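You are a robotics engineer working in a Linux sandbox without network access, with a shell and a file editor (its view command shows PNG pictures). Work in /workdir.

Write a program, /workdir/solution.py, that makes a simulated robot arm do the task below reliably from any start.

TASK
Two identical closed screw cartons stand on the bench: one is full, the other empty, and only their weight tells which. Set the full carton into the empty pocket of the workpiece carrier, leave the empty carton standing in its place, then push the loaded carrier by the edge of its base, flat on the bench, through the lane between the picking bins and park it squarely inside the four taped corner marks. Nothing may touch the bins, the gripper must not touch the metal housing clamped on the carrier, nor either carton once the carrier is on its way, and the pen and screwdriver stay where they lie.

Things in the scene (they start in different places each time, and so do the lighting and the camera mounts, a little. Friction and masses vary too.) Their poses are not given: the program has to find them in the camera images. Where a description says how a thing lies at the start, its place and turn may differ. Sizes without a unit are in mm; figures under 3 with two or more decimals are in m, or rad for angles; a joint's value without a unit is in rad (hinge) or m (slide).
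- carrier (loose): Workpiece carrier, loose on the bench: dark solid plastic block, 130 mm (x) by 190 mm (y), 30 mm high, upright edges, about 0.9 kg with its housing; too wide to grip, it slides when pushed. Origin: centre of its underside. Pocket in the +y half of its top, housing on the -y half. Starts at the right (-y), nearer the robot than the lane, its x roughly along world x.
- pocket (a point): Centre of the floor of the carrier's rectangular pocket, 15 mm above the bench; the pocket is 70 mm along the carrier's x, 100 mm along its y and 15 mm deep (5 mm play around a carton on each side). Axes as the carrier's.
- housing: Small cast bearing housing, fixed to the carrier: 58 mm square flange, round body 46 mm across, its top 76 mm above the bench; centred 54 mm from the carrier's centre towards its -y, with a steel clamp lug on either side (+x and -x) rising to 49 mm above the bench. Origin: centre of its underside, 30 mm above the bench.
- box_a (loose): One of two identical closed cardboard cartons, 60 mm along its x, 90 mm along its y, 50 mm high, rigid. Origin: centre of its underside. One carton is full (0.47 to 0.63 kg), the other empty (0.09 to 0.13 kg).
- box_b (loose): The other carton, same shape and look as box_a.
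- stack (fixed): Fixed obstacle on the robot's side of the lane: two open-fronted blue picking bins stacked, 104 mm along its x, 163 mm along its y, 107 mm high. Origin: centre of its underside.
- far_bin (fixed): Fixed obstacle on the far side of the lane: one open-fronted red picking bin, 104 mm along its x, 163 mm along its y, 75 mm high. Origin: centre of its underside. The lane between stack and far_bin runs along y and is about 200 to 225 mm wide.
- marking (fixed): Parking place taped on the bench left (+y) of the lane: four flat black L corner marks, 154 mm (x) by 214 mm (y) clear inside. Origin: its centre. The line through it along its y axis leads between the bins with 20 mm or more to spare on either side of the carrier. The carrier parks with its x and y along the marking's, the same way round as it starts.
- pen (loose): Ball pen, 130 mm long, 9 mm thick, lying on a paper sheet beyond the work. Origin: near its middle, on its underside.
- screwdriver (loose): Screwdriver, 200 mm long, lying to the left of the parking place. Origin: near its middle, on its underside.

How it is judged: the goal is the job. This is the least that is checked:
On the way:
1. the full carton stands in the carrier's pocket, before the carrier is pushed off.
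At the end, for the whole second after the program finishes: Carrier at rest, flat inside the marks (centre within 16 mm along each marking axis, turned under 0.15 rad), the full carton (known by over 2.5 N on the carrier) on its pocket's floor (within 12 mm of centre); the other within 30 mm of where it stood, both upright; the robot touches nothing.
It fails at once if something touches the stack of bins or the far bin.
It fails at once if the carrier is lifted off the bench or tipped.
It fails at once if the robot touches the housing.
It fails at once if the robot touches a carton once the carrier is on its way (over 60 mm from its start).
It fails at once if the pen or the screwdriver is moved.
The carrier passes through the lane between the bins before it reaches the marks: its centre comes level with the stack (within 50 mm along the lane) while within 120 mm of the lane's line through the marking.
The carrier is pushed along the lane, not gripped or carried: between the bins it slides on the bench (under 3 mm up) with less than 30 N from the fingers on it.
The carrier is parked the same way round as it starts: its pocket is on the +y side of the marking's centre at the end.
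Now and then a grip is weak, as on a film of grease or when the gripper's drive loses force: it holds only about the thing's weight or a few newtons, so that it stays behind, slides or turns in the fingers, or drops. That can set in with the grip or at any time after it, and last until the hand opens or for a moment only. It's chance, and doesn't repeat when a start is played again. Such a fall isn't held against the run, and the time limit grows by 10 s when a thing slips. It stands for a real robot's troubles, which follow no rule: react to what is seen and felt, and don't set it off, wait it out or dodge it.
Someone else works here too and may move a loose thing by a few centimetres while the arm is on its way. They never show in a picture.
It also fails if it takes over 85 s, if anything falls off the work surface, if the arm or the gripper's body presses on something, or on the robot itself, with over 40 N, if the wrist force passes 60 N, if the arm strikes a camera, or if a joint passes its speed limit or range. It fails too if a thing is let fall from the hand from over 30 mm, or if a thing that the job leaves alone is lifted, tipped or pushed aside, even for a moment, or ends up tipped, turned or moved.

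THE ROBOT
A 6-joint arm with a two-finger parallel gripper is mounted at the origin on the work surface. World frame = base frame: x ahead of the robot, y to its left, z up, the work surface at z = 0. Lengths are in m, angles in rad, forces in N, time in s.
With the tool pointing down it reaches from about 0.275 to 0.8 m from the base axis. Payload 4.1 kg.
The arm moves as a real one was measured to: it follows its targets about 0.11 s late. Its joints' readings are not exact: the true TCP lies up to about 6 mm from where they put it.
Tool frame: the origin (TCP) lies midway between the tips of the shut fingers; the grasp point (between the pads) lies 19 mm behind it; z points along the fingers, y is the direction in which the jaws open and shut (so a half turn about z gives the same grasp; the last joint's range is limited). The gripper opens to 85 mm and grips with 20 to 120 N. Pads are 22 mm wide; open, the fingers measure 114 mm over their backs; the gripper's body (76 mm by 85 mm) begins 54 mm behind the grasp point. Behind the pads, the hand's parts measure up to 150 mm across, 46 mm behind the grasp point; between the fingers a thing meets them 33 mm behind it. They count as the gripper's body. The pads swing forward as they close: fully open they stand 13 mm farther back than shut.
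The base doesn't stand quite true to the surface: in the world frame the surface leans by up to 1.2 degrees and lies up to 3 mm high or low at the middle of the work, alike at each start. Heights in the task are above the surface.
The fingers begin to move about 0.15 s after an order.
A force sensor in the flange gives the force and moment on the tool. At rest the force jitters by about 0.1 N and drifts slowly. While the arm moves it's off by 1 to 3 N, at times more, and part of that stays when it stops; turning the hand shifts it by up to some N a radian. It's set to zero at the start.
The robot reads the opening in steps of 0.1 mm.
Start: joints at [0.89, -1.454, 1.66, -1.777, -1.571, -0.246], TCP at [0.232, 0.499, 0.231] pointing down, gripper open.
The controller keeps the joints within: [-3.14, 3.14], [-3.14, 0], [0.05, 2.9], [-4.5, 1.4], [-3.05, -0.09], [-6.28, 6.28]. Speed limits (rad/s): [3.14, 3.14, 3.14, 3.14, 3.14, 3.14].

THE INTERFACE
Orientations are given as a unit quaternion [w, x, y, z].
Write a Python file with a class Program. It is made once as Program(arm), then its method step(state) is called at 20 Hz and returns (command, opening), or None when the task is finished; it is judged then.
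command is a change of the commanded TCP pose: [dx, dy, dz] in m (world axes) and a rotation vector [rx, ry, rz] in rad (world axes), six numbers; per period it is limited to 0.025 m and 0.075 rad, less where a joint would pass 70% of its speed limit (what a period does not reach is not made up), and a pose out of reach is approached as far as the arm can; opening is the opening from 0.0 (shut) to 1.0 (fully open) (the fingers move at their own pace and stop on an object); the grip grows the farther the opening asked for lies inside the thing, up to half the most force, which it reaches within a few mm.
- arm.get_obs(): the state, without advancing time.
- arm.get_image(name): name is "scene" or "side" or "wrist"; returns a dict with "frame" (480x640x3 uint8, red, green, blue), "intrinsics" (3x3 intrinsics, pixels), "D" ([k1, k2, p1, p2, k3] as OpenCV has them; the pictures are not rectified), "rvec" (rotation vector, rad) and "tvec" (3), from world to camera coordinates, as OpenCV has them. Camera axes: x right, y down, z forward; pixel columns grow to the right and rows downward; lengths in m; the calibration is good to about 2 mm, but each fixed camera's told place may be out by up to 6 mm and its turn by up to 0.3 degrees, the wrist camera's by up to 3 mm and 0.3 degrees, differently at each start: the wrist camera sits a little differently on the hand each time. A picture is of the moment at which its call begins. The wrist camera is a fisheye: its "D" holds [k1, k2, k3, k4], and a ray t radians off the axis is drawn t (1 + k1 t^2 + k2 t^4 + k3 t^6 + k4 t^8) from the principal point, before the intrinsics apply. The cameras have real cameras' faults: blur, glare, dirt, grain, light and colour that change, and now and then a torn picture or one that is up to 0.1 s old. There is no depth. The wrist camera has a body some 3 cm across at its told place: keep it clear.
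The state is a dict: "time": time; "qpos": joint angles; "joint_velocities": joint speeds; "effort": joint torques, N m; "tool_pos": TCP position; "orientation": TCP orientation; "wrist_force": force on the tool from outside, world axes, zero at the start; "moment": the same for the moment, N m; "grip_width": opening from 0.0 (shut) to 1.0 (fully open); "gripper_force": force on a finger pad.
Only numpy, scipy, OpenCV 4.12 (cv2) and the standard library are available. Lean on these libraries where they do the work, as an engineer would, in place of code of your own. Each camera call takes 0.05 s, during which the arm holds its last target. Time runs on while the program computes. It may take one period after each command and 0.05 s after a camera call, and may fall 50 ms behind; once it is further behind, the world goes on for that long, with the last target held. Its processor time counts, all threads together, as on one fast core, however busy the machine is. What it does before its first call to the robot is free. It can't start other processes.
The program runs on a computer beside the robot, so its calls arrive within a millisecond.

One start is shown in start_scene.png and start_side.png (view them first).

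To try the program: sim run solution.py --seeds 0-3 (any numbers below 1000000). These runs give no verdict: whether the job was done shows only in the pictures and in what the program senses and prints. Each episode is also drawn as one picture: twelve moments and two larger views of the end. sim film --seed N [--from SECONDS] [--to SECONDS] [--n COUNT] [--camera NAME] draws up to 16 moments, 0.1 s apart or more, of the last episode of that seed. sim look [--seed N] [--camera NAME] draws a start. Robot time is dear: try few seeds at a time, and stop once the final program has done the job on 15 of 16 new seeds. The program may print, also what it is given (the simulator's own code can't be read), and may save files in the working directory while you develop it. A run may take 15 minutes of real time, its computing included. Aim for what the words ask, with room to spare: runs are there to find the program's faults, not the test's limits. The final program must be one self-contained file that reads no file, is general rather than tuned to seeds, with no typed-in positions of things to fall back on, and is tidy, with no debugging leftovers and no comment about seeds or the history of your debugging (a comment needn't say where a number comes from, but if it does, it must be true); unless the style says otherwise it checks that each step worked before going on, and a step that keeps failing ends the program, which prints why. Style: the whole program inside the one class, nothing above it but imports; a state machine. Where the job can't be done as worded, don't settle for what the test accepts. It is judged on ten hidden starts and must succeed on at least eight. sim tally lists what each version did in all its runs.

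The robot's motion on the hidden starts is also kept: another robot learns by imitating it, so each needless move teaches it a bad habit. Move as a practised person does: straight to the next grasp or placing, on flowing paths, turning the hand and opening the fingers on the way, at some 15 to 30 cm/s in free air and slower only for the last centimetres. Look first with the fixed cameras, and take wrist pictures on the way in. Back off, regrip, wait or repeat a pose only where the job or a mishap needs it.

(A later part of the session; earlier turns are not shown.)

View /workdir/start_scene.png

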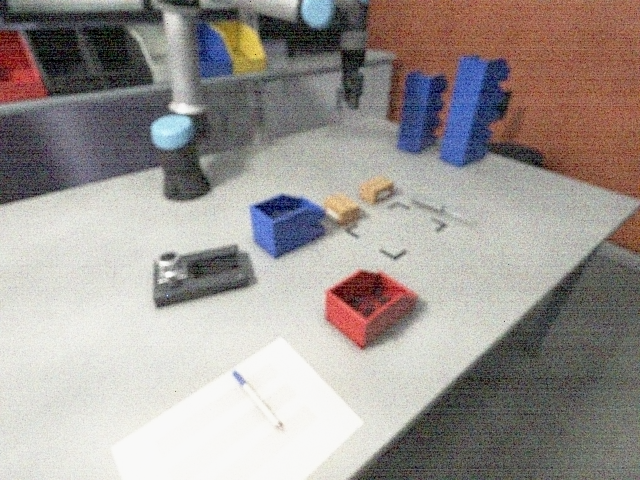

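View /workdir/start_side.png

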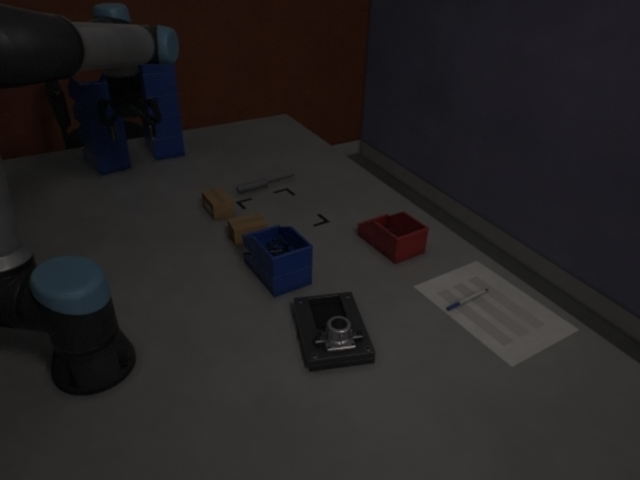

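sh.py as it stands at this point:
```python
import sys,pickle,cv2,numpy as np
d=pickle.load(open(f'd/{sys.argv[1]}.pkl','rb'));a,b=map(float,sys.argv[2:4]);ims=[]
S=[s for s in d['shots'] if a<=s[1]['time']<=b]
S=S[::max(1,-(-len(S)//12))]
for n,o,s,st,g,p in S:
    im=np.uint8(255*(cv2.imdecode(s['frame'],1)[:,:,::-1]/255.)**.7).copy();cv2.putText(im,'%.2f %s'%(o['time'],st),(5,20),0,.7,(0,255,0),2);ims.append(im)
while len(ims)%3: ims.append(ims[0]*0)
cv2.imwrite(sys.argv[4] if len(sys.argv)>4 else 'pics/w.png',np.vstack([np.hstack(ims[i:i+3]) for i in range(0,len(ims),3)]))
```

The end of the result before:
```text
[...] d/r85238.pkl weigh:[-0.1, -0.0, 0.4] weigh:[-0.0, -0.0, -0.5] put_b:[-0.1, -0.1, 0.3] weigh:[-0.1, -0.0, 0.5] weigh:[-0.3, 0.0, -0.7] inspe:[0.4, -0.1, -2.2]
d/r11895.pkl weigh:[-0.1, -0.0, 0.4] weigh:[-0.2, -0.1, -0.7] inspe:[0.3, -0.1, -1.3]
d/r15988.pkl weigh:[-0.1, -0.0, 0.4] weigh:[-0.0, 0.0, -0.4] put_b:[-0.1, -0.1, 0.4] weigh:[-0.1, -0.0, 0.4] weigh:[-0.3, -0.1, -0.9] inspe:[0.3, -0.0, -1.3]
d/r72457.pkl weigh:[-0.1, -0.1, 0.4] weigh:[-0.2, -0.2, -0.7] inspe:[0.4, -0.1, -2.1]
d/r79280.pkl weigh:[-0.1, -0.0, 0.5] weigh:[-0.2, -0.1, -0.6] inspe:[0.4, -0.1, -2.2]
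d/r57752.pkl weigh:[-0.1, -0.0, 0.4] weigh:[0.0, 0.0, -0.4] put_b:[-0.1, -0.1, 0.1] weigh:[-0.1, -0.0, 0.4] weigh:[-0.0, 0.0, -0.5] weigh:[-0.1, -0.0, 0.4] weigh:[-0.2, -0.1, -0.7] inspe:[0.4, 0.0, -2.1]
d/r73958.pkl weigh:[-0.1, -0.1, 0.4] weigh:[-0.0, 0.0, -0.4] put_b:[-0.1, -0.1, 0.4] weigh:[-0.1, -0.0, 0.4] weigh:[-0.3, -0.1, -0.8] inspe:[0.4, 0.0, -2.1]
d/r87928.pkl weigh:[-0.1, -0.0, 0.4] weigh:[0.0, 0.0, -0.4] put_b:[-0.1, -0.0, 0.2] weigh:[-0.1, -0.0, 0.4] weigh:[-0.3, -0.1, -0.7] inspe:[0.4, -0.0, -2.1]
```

```bash
cd /workdir && cat > ends.py <<'EOF'
import sys,pickle,cv2,numpy as np,re
txt=open(sys.argv[1]).read();ims=[]
for m in re.finditer(r'seed (\d+): .*?/workdir/d/(r\d+)\.pkl',txt,re.S):
    if len(sys.argv)>2 and m[1] not in sys.argv[2].split(','): continue
    d=pickle.load(open(f'd/{m[2]}.pkl','rb'))
    last={s[0]:s for s in d['shots']}
    im=np.uint8(255*(cv2.imdecode(last['wrist'][2]['frame'],1)[:,:,::-1]/255.)**.7).copy();cv2.putText(im,m[1],(5,25),0,.9,(0,255,0),2);ims.append(im)
while len(ims)%3: ims.append(ims[0]*0)
cv2.imwrite('pics/e.png',np.vstack([np.hstack(ims[i:i+3]) for i in range(0,len(ims),3)]))
EOF
python3 ends.py out.txt; awk '/^seed 120/,/^seed 121/' out.txt | grep -E "screw|parking" | cut -c1-250; grep "seed 120 drawn" out.txt
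```

View /workdir/pics/e.png

```text
    2.06   sight screwdriver [0.5706, 0.4812, 0.216, 0.0, 0.0] share 0.47 0.31 slack 0.00092 z 0.1539
    4.51 parking {'cost': np.float64(0.23037184190669951), 'offset': array([ 0.01, -0.01]), 'pose': array([ 0.43659146,  0.40165151, -0.32633468]), 'moved': np.True_, 'room': np.float64(0.00620069756824039), 'tool_room': np.float64(-0.014984433006246
    The empty carton blocks the parking place: setting it down 22 mm aside, turned by 0.0 rad.
    6.31   sight screwdriver [0.5705, 0.4911, 0.3479, -0.0035, 0.0] share 0.45 0.32 slack 0.00044 z 0.1116
    12.01   sight screwdriver [0.5724, 0.508, 0.3276, -0.0038, 0.0] share 0.41 0.33 slack 0.00066 z 0.0805
    15.66 parking {'cost': np.float64(0.19868306612541442), 'offset': array([ 0.01, -0.01]), 'pose': array([ 0.43659146,  0.40165151, -0.32633468]), 'moved': np.False_, 'room': np.float64(0.01912907827298692), 'tool_room': np.float64(-0.0154211697033
seed 120 drawn, picture: /workdir/pics/film_102_120.png
```

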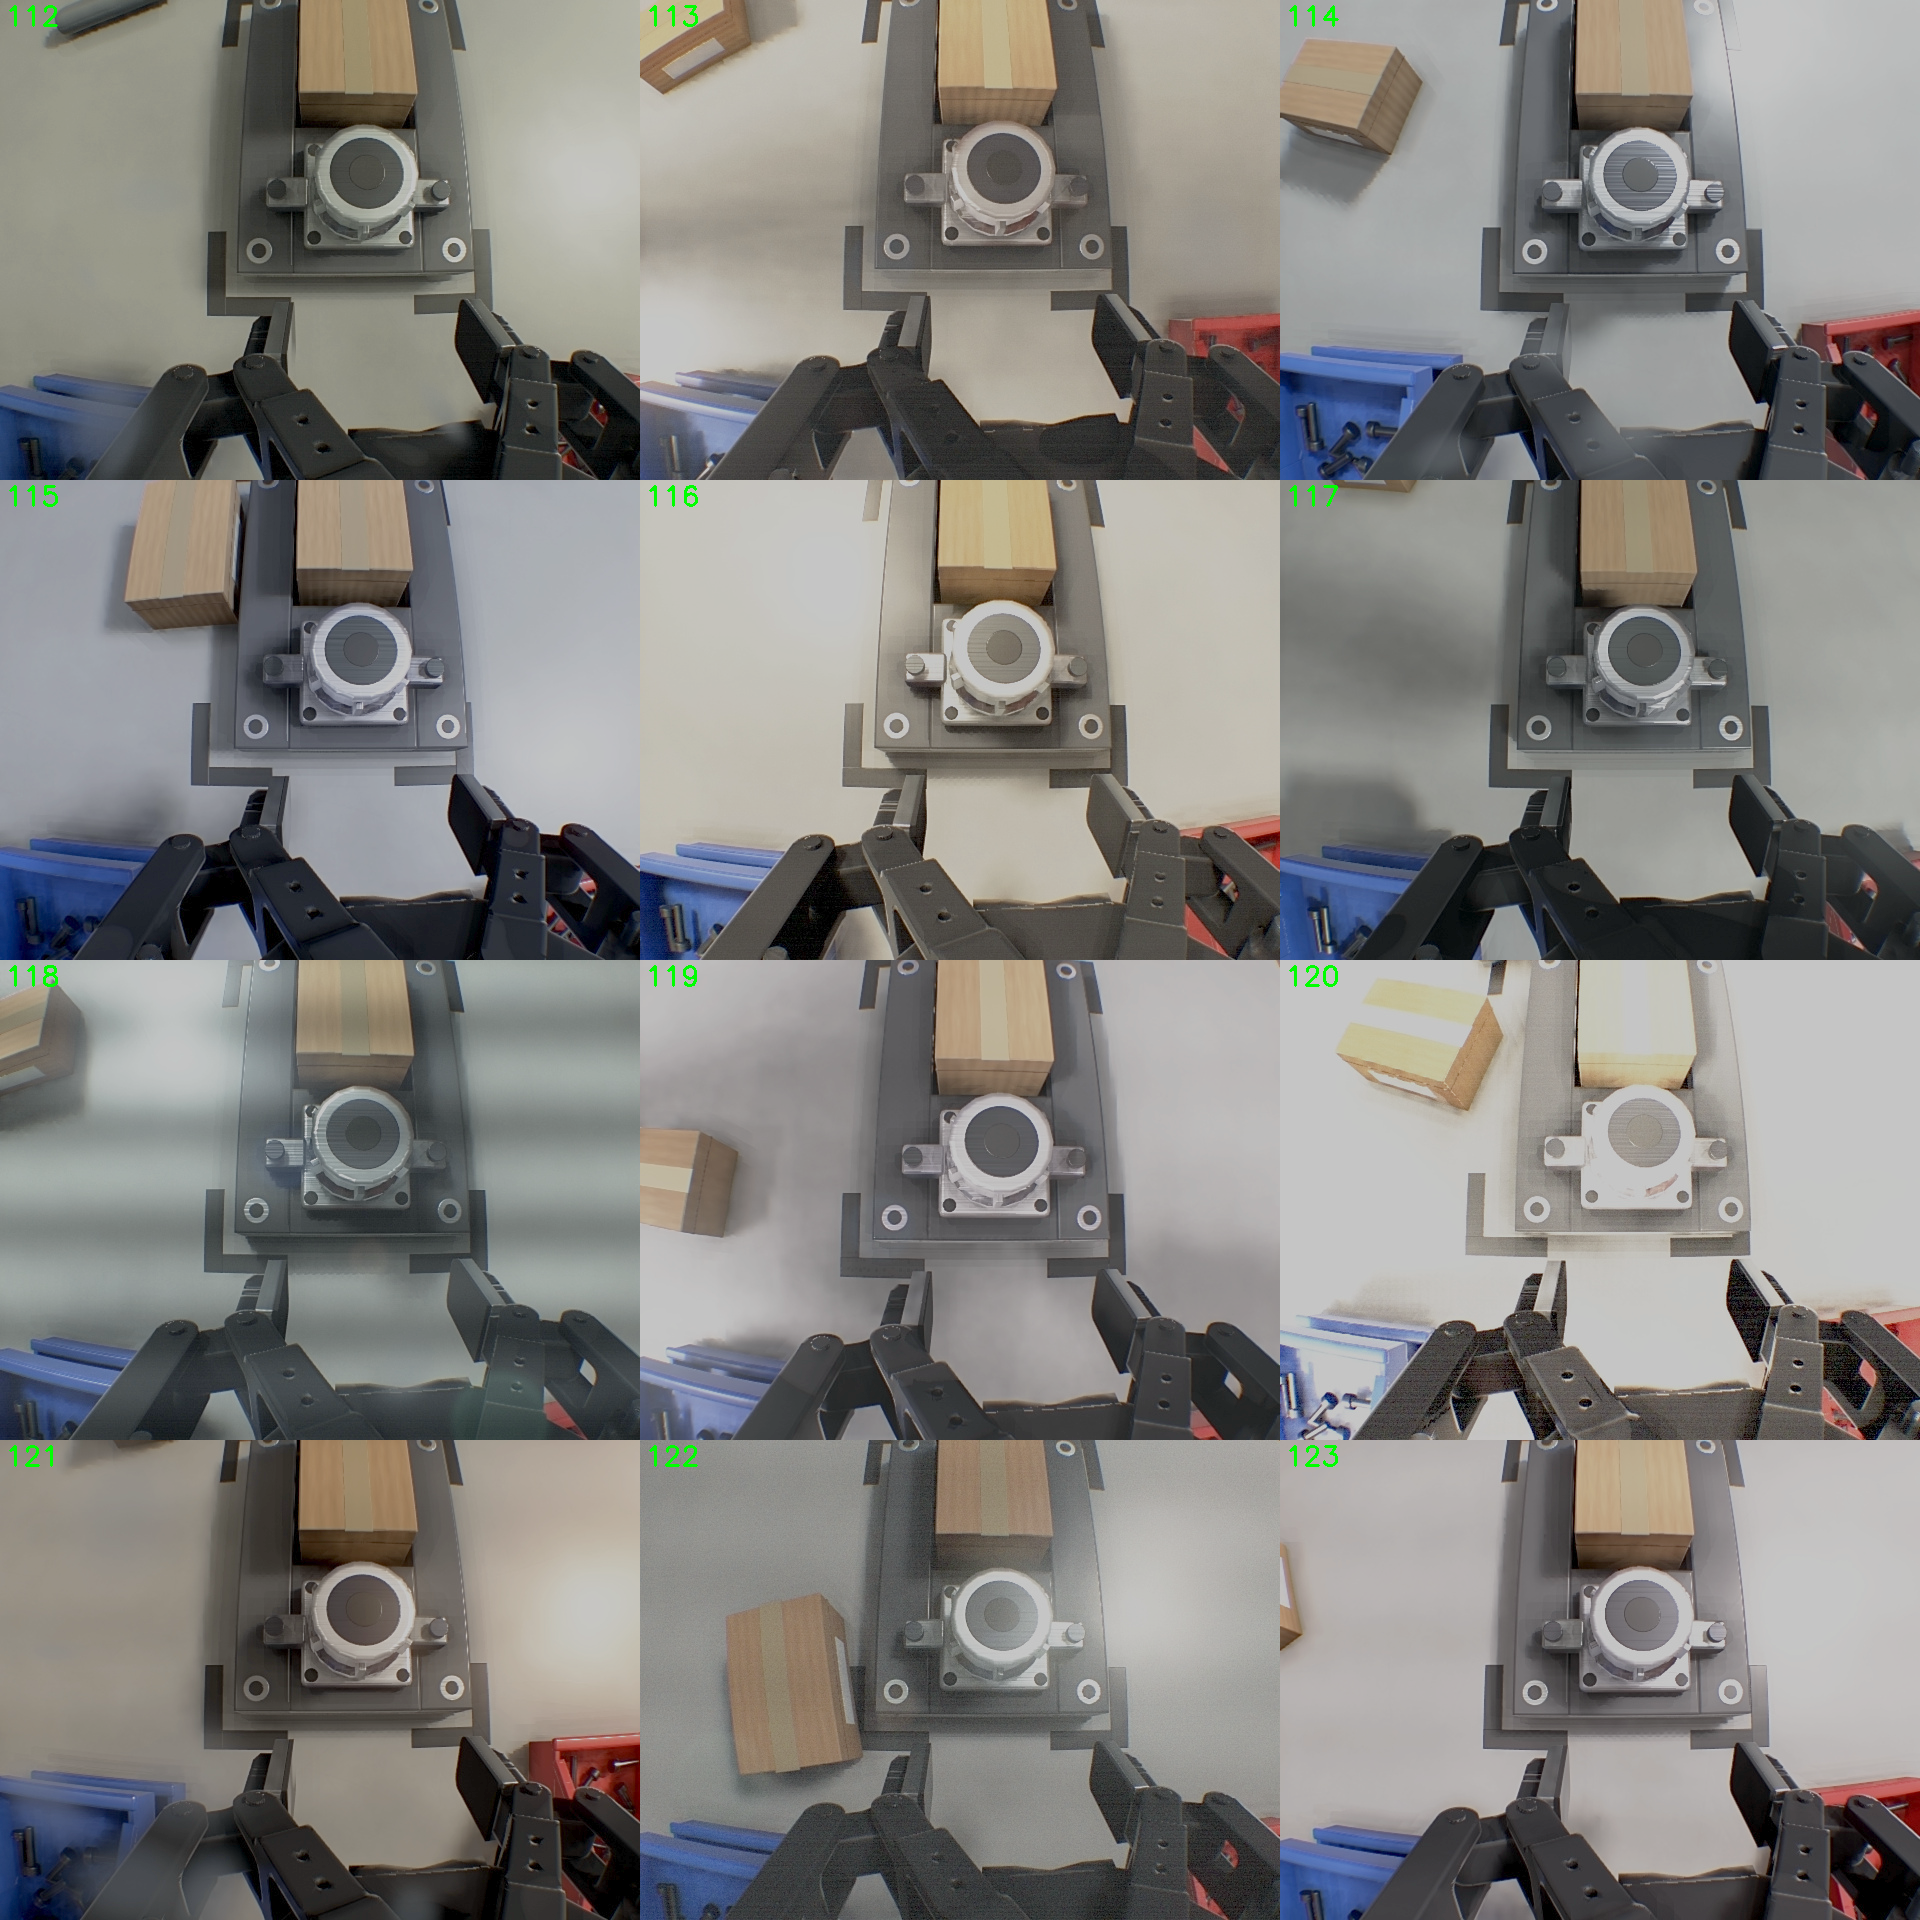

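View /workdir/pics/film_102_120.png

```bash
cd /workdir && sim tally | tail -8; python3 sh.py r57752 0 7; awk '/^seed 120/,/^seed 121/' out.txt | grep -E "marking|push \[" | cut -c1-150; python3 -c "
import pickle;d=pickle.load(open('d/r57752.pkl','rb'));print(d['shots'][4][5]);print(d['poses'])"
```

View /workdir/pics/w.png

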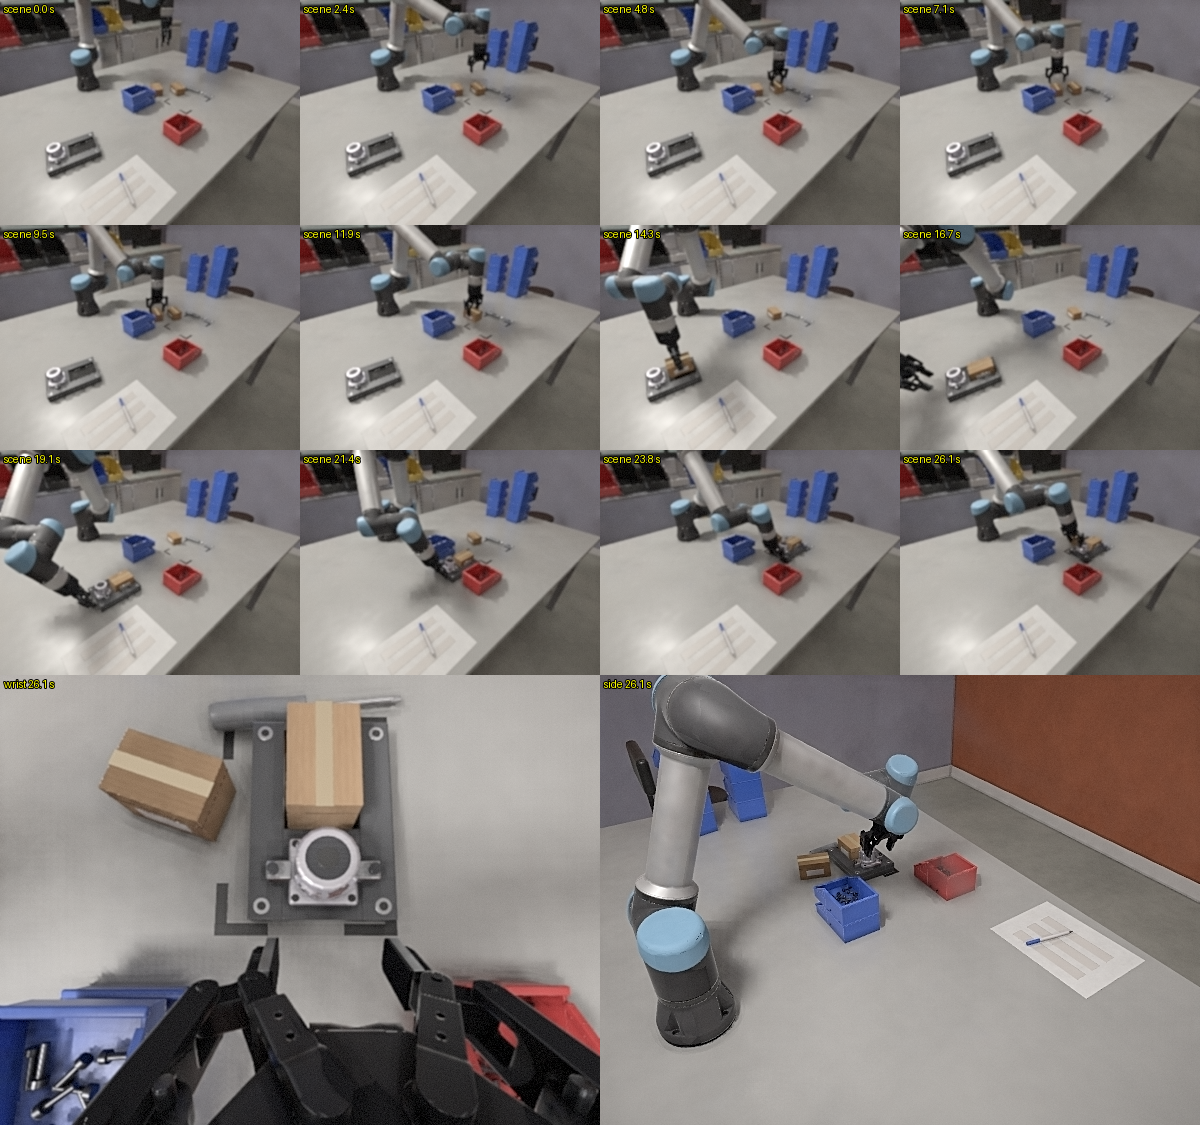

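```text
version 9, drop.py: 1 runs, on seeds 111; peak wrist force 11 N, highest fall 46 mm, largest shift of a thing to be left alone 0 mm
version 10, drop.py: 1 runs, on seeds 103; peak wrist force 11 N, highest fall 8 mm, largest shift of a thing to be left alone 0 mm
version 11, drop.py: 1 runs, on seeds 101; peak wrist force 8 N, highest fall 19 mm, largest shift of a thing to be left alone 0 mm
version 12, drop.py: 1 runs, on seeds 111; peak wrist force 11 N, highest fall 46 mm, largest shift of a thing to be left alone 0 mm
version 13, drop.py: 1 runs, on seeds 103; peak wrist force 11 N, highest fall 19 mm, largest shift of a thing to be left alone 0 mm
version 14, drop.py: 2 runs, on seeds 101,104; peak wrist force 12 N, highest fall 20 mm, largest shift of a thing to be left alone 0 mm
version 15, dev.py: 12 runs, on seeds 112-123; peak wrist force 17 N, highest fall 0 mm, largest shift of a thing to be left alone 0 mm
The program as it stands hasn't run.
    1.06   sight marking [0.5582, 0.3862, 0.0029, 0.0, 0.0] share 0.49 0.42 slack 0.00029 z 0.2249
    1.36   sight marking [0.5595, 0.3875, 0.0072, 0.0, 0.0] share 0.60 0.43 slack 0.00039 z 0.2037
    1.66   sight marking [0.5606, 0.3857, 0.0012, 0.0, 0.0] share 0.65 0.52 slack 0.00027 z 0.1823
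    1.86   sight marking [0.5614, 0.3871, 0.0069, 0.0, 0.0] share 0.67 0.46 slack 0.00028 z 0.1681
    2.06   sight marking [0.5619, 0.3873, 0.008, 0.0, 0.0] share 0.61 0.40 slack 0.00028 z 0.1539
    2.26   sight marking [0.5623, 0.3879, 0.0108, 0.0, 0.0] share 0.62 0.43 slack 0.00026 z 0.1397
    2.46   sight marking [0.5619, 0.3875, 0.0133, -0.0026, 0.0] share 0.67 0.52 slack 0.00042 z 0.1233
    4.41   sight marking [0.5618, 0.3884, 0.0132, -0.0007, 0.0] share 0.61 0.52 slack 0.00022 z 0.0459
    5.51   sight marking [0.5619, 0.3882, 0.0136, -0.0007, 0.0] share 0.70 0.58 slack 0.00020 z 0.035
    5.71   sight marking [0.5611, 0.3846, 0.0143, -0.0055, 0.0] share 0.60 0.47 slack 0.00032 z 0.0421
    5.91   sight marking [0.5609, 0.3828, 0.0143, -0.0085, 0.0] share 0.61 0.43 slack 0.00040 z 0.0824
    6.11   sight marking [0.5618, 0.3865, 0.0107, -0.0012, 0.0] share 0.55 0.40 slack 0.00038 z 0.1113
    6.31   sight marking [0.5626, 0.3854, 0.011, -0.0022, 0.0] share 0.57 0.51 slack 0.00032 z 0.1116
    6.51   sight marking [0.5633, 0.3854, 0.0104, -0.0042, 0.0] share 0.71 0.61 slack 0.00059 z 0.1038
    6.71   sight marking [0.5639, 0.387, 0.0134, -0.0044, 0.0] share 0.85 0.77 slack 0.00056 z 0.0813
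    11.41   sight marking [0.5642, 0.388, 0.0227, -0.0044, 0.0] share 0.66 0.57 slack 0.00047 z 0.0754
    11.71   sight marking [0.5642, 0.3886, 0.0182, 0.0003, 0.0] share 0.62 0.55 slack 0.00044 z 0.0807
    12.01   sight marking [0.5633, 0.3875, 0.0204, -0.0005, 0.0] share 0.84 0.65 slack 0.00021 z 0.0805
    12.31   sight marking [0.5629, 0.3878, 0.0086, -0.0024, 0.0] share 0.79 0.69 slack 0.00032 z 0.0805
    12.61   sight marking [0.5612, 0.3875, 0.017, -0.0038, 0.0] share 0.70 0.56 slack 0.00037 z 0.0805
    12.91   sight marking [0.5596, 0.3876, 0.0208, -0.0038, 0.0] share 0.74 0.63 slack 0.00167 z 0.0805
    17.71 push [-0.0286, -0.6501, -0.1702] rel [0.0005, 0.0015, 0.0034] room 0.1117 [-1.3026, -2.3276, -0.7562]
    18.01 push [-0.0136, -0.6223, -0.1391] rel [0.0005, 0.0013, 0.0019] room 0.1018 [-0.8654, -3.052, -1.8279]
    18.31 push [-0.003, -0.5922, -0.1058] rel [0.0005, 0.0012, 0.0008] room 0.0972 [-0.9087, -2.4319, -2.2188]
    18.61 push [0.0034, -0.5605, -0.0744] rel [0.0004, 0.0012, 0.0001] room 0.0946 [-0.3741, -2.5711, -2.0927]
    18.91 push [0.0069, -0.528, -0.0493] rel [0.0004, 0.0012, -0.0005] room 0.0929 [-0.4366, -2.9052, -1.4269]
    19.21 push [0.0087, -0.4951, -0.0311] rel [0.0004, 0.0012, -0.0008] room 0.0735 [0.2684, -2.6928, -2.1625]
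    19.51 push [0.0095, -0.4622, -0.0182] rel [0.0004, 0.0012, -0.0003] room 0.0422 [-0.1852, -2.9097, -1.65]
    19.81 push [0.01, -0.4293, -0.0115] rel [0.0003, 0.0011, -0.0014] room 0.0381 [-0.1581, -2.7073, -1.847]
    20.11 push [0.0101, -0.3964, -0.0064] rel [0.0002, 0.0012, -0.0009] room 0.0383 [-0.0433, -2.7152, -1.9355]
    20.41 push [0.01, -0.3638, -0.001] rel [-0.0002, 0.0013, 0.0015] room 0.0388 [0.4708, -3.0636, -1.4926]
    20.71 push [0.01, -0.3308, 0.0001] rel [-0.0002, 0.0013, 0.0012] room 0.0387 [0.1234, -3.0711, -1.7034]
    21.01 push [0.01, -0.2981, -0.0008] rel [-0.0005, 0.0013, 0.0004] room 0.0341 [-0.0197, -2.8562, -1.2562]
    21.31 push [0.01, -0.2653, -0.0004] rel [-0.0006, 0.0013, 0.0009] room 0.034 [-0.453, -2.6859, -1.3547]
    21.61 push [0.0101, -0.2324, -0.0009] rel [-0.0008, 0.0013, 0.0002] room 0.0338 [-0.2919, -2.683, -1.3324]
    21.91 push [0.0102, -0.1994, -0.0008] rel [-0.0007, 0.0013, 0.0002] room 0.0339 [-0.7603, -3.0913, -0.0286]
    22.21 push [0.0102, -0.1662, -0.0016] rel [-0.0005, 0.0013, -0.0007] room 0.0342 [-0.0622, -2.9035, 0.2499]
    22.51 push [0.0103, -0.1332, -0.0021] rel [-0.0006, 0.0012, -0.0014] room 0.0344 [-0.3351, -3.6013, 0.4021]
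    22.81 push [0.0104, -0.1003, -0.0021] rel [-0.0007, 0.0012, -0.0019] room 0.0346 [-0.157, -2.9658, 1.0327]
    23.11 push [0.0105, -0.067, -0.0029] rel [-0.0004, 0.0011, -0.0032] room 0.0348 [-0.1318, -3.6062, 1.6356]
    23.41 push [0.0103, -0.035, 0.0023] rel [-0.0008, 0.0013, 0.0013] room 0.0348 [0.1624, -2.7996, 1.4187]
    23.71 push [0.0104, -0.0139, -0.0012] rel [-0.0005, 0.0011, -0.0029] room 0.0514 [-0.6396, -2.4817, 1.9731]
    23.71   sight marking [0.5597, 0.387, 0.0161, -0.0015, 0.0] share 1.00 0.92 slack 0.00040 z 0.0083
    24.61   sight marking [0.5598, 0.3872, 0.0151, -0.0011, 0.0] share 1.00 0.90 slack 0.00068 z 0.0893
{'stack': array([0.40448968, 0.13278898, 0.04625166]), 'far_bin': array([0.71990911, 0.14658385, 0.01835085]), 'carrier': array([ 0.5300532 , -0.28247812, -0.16641389]), 'box_a': array([ 0.44775169,  0.397816  , -0.33200949]), 'box_b': array([0.36730671, 0.29317462, 2.71527764]), 'marking': array([0.55107207, 0.38106871, 0.02924707]), 'pen': array([ 0.78890911, -0.19041615,  0.        ]), 'screwdriver': array([0.56507207, 0.48706871, 0.32      ])}
{'stack': array([0.4093476 , 0.13839118, 0.0158623 ]), 'far_bin': array([0.7280044 , 0.14728249, 0.00565711]), 'carrier': array([0.57381894, 0.37756945, 0.01588844]), 'box_a': array([ 0.43659146,  0.40165151, -0.32633468]), 'box_b': array([ 0.53989746, -0.24651306,  1.3886822 ]), 'marking': array([0.55983478, 0.38716486, 0.01511232]), 'pen': array([ 0.7972466 , -0.18625734,  0.        ]), 'screwdriver': array([0.57340957, 0.49122752, 0.32      ])}
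```

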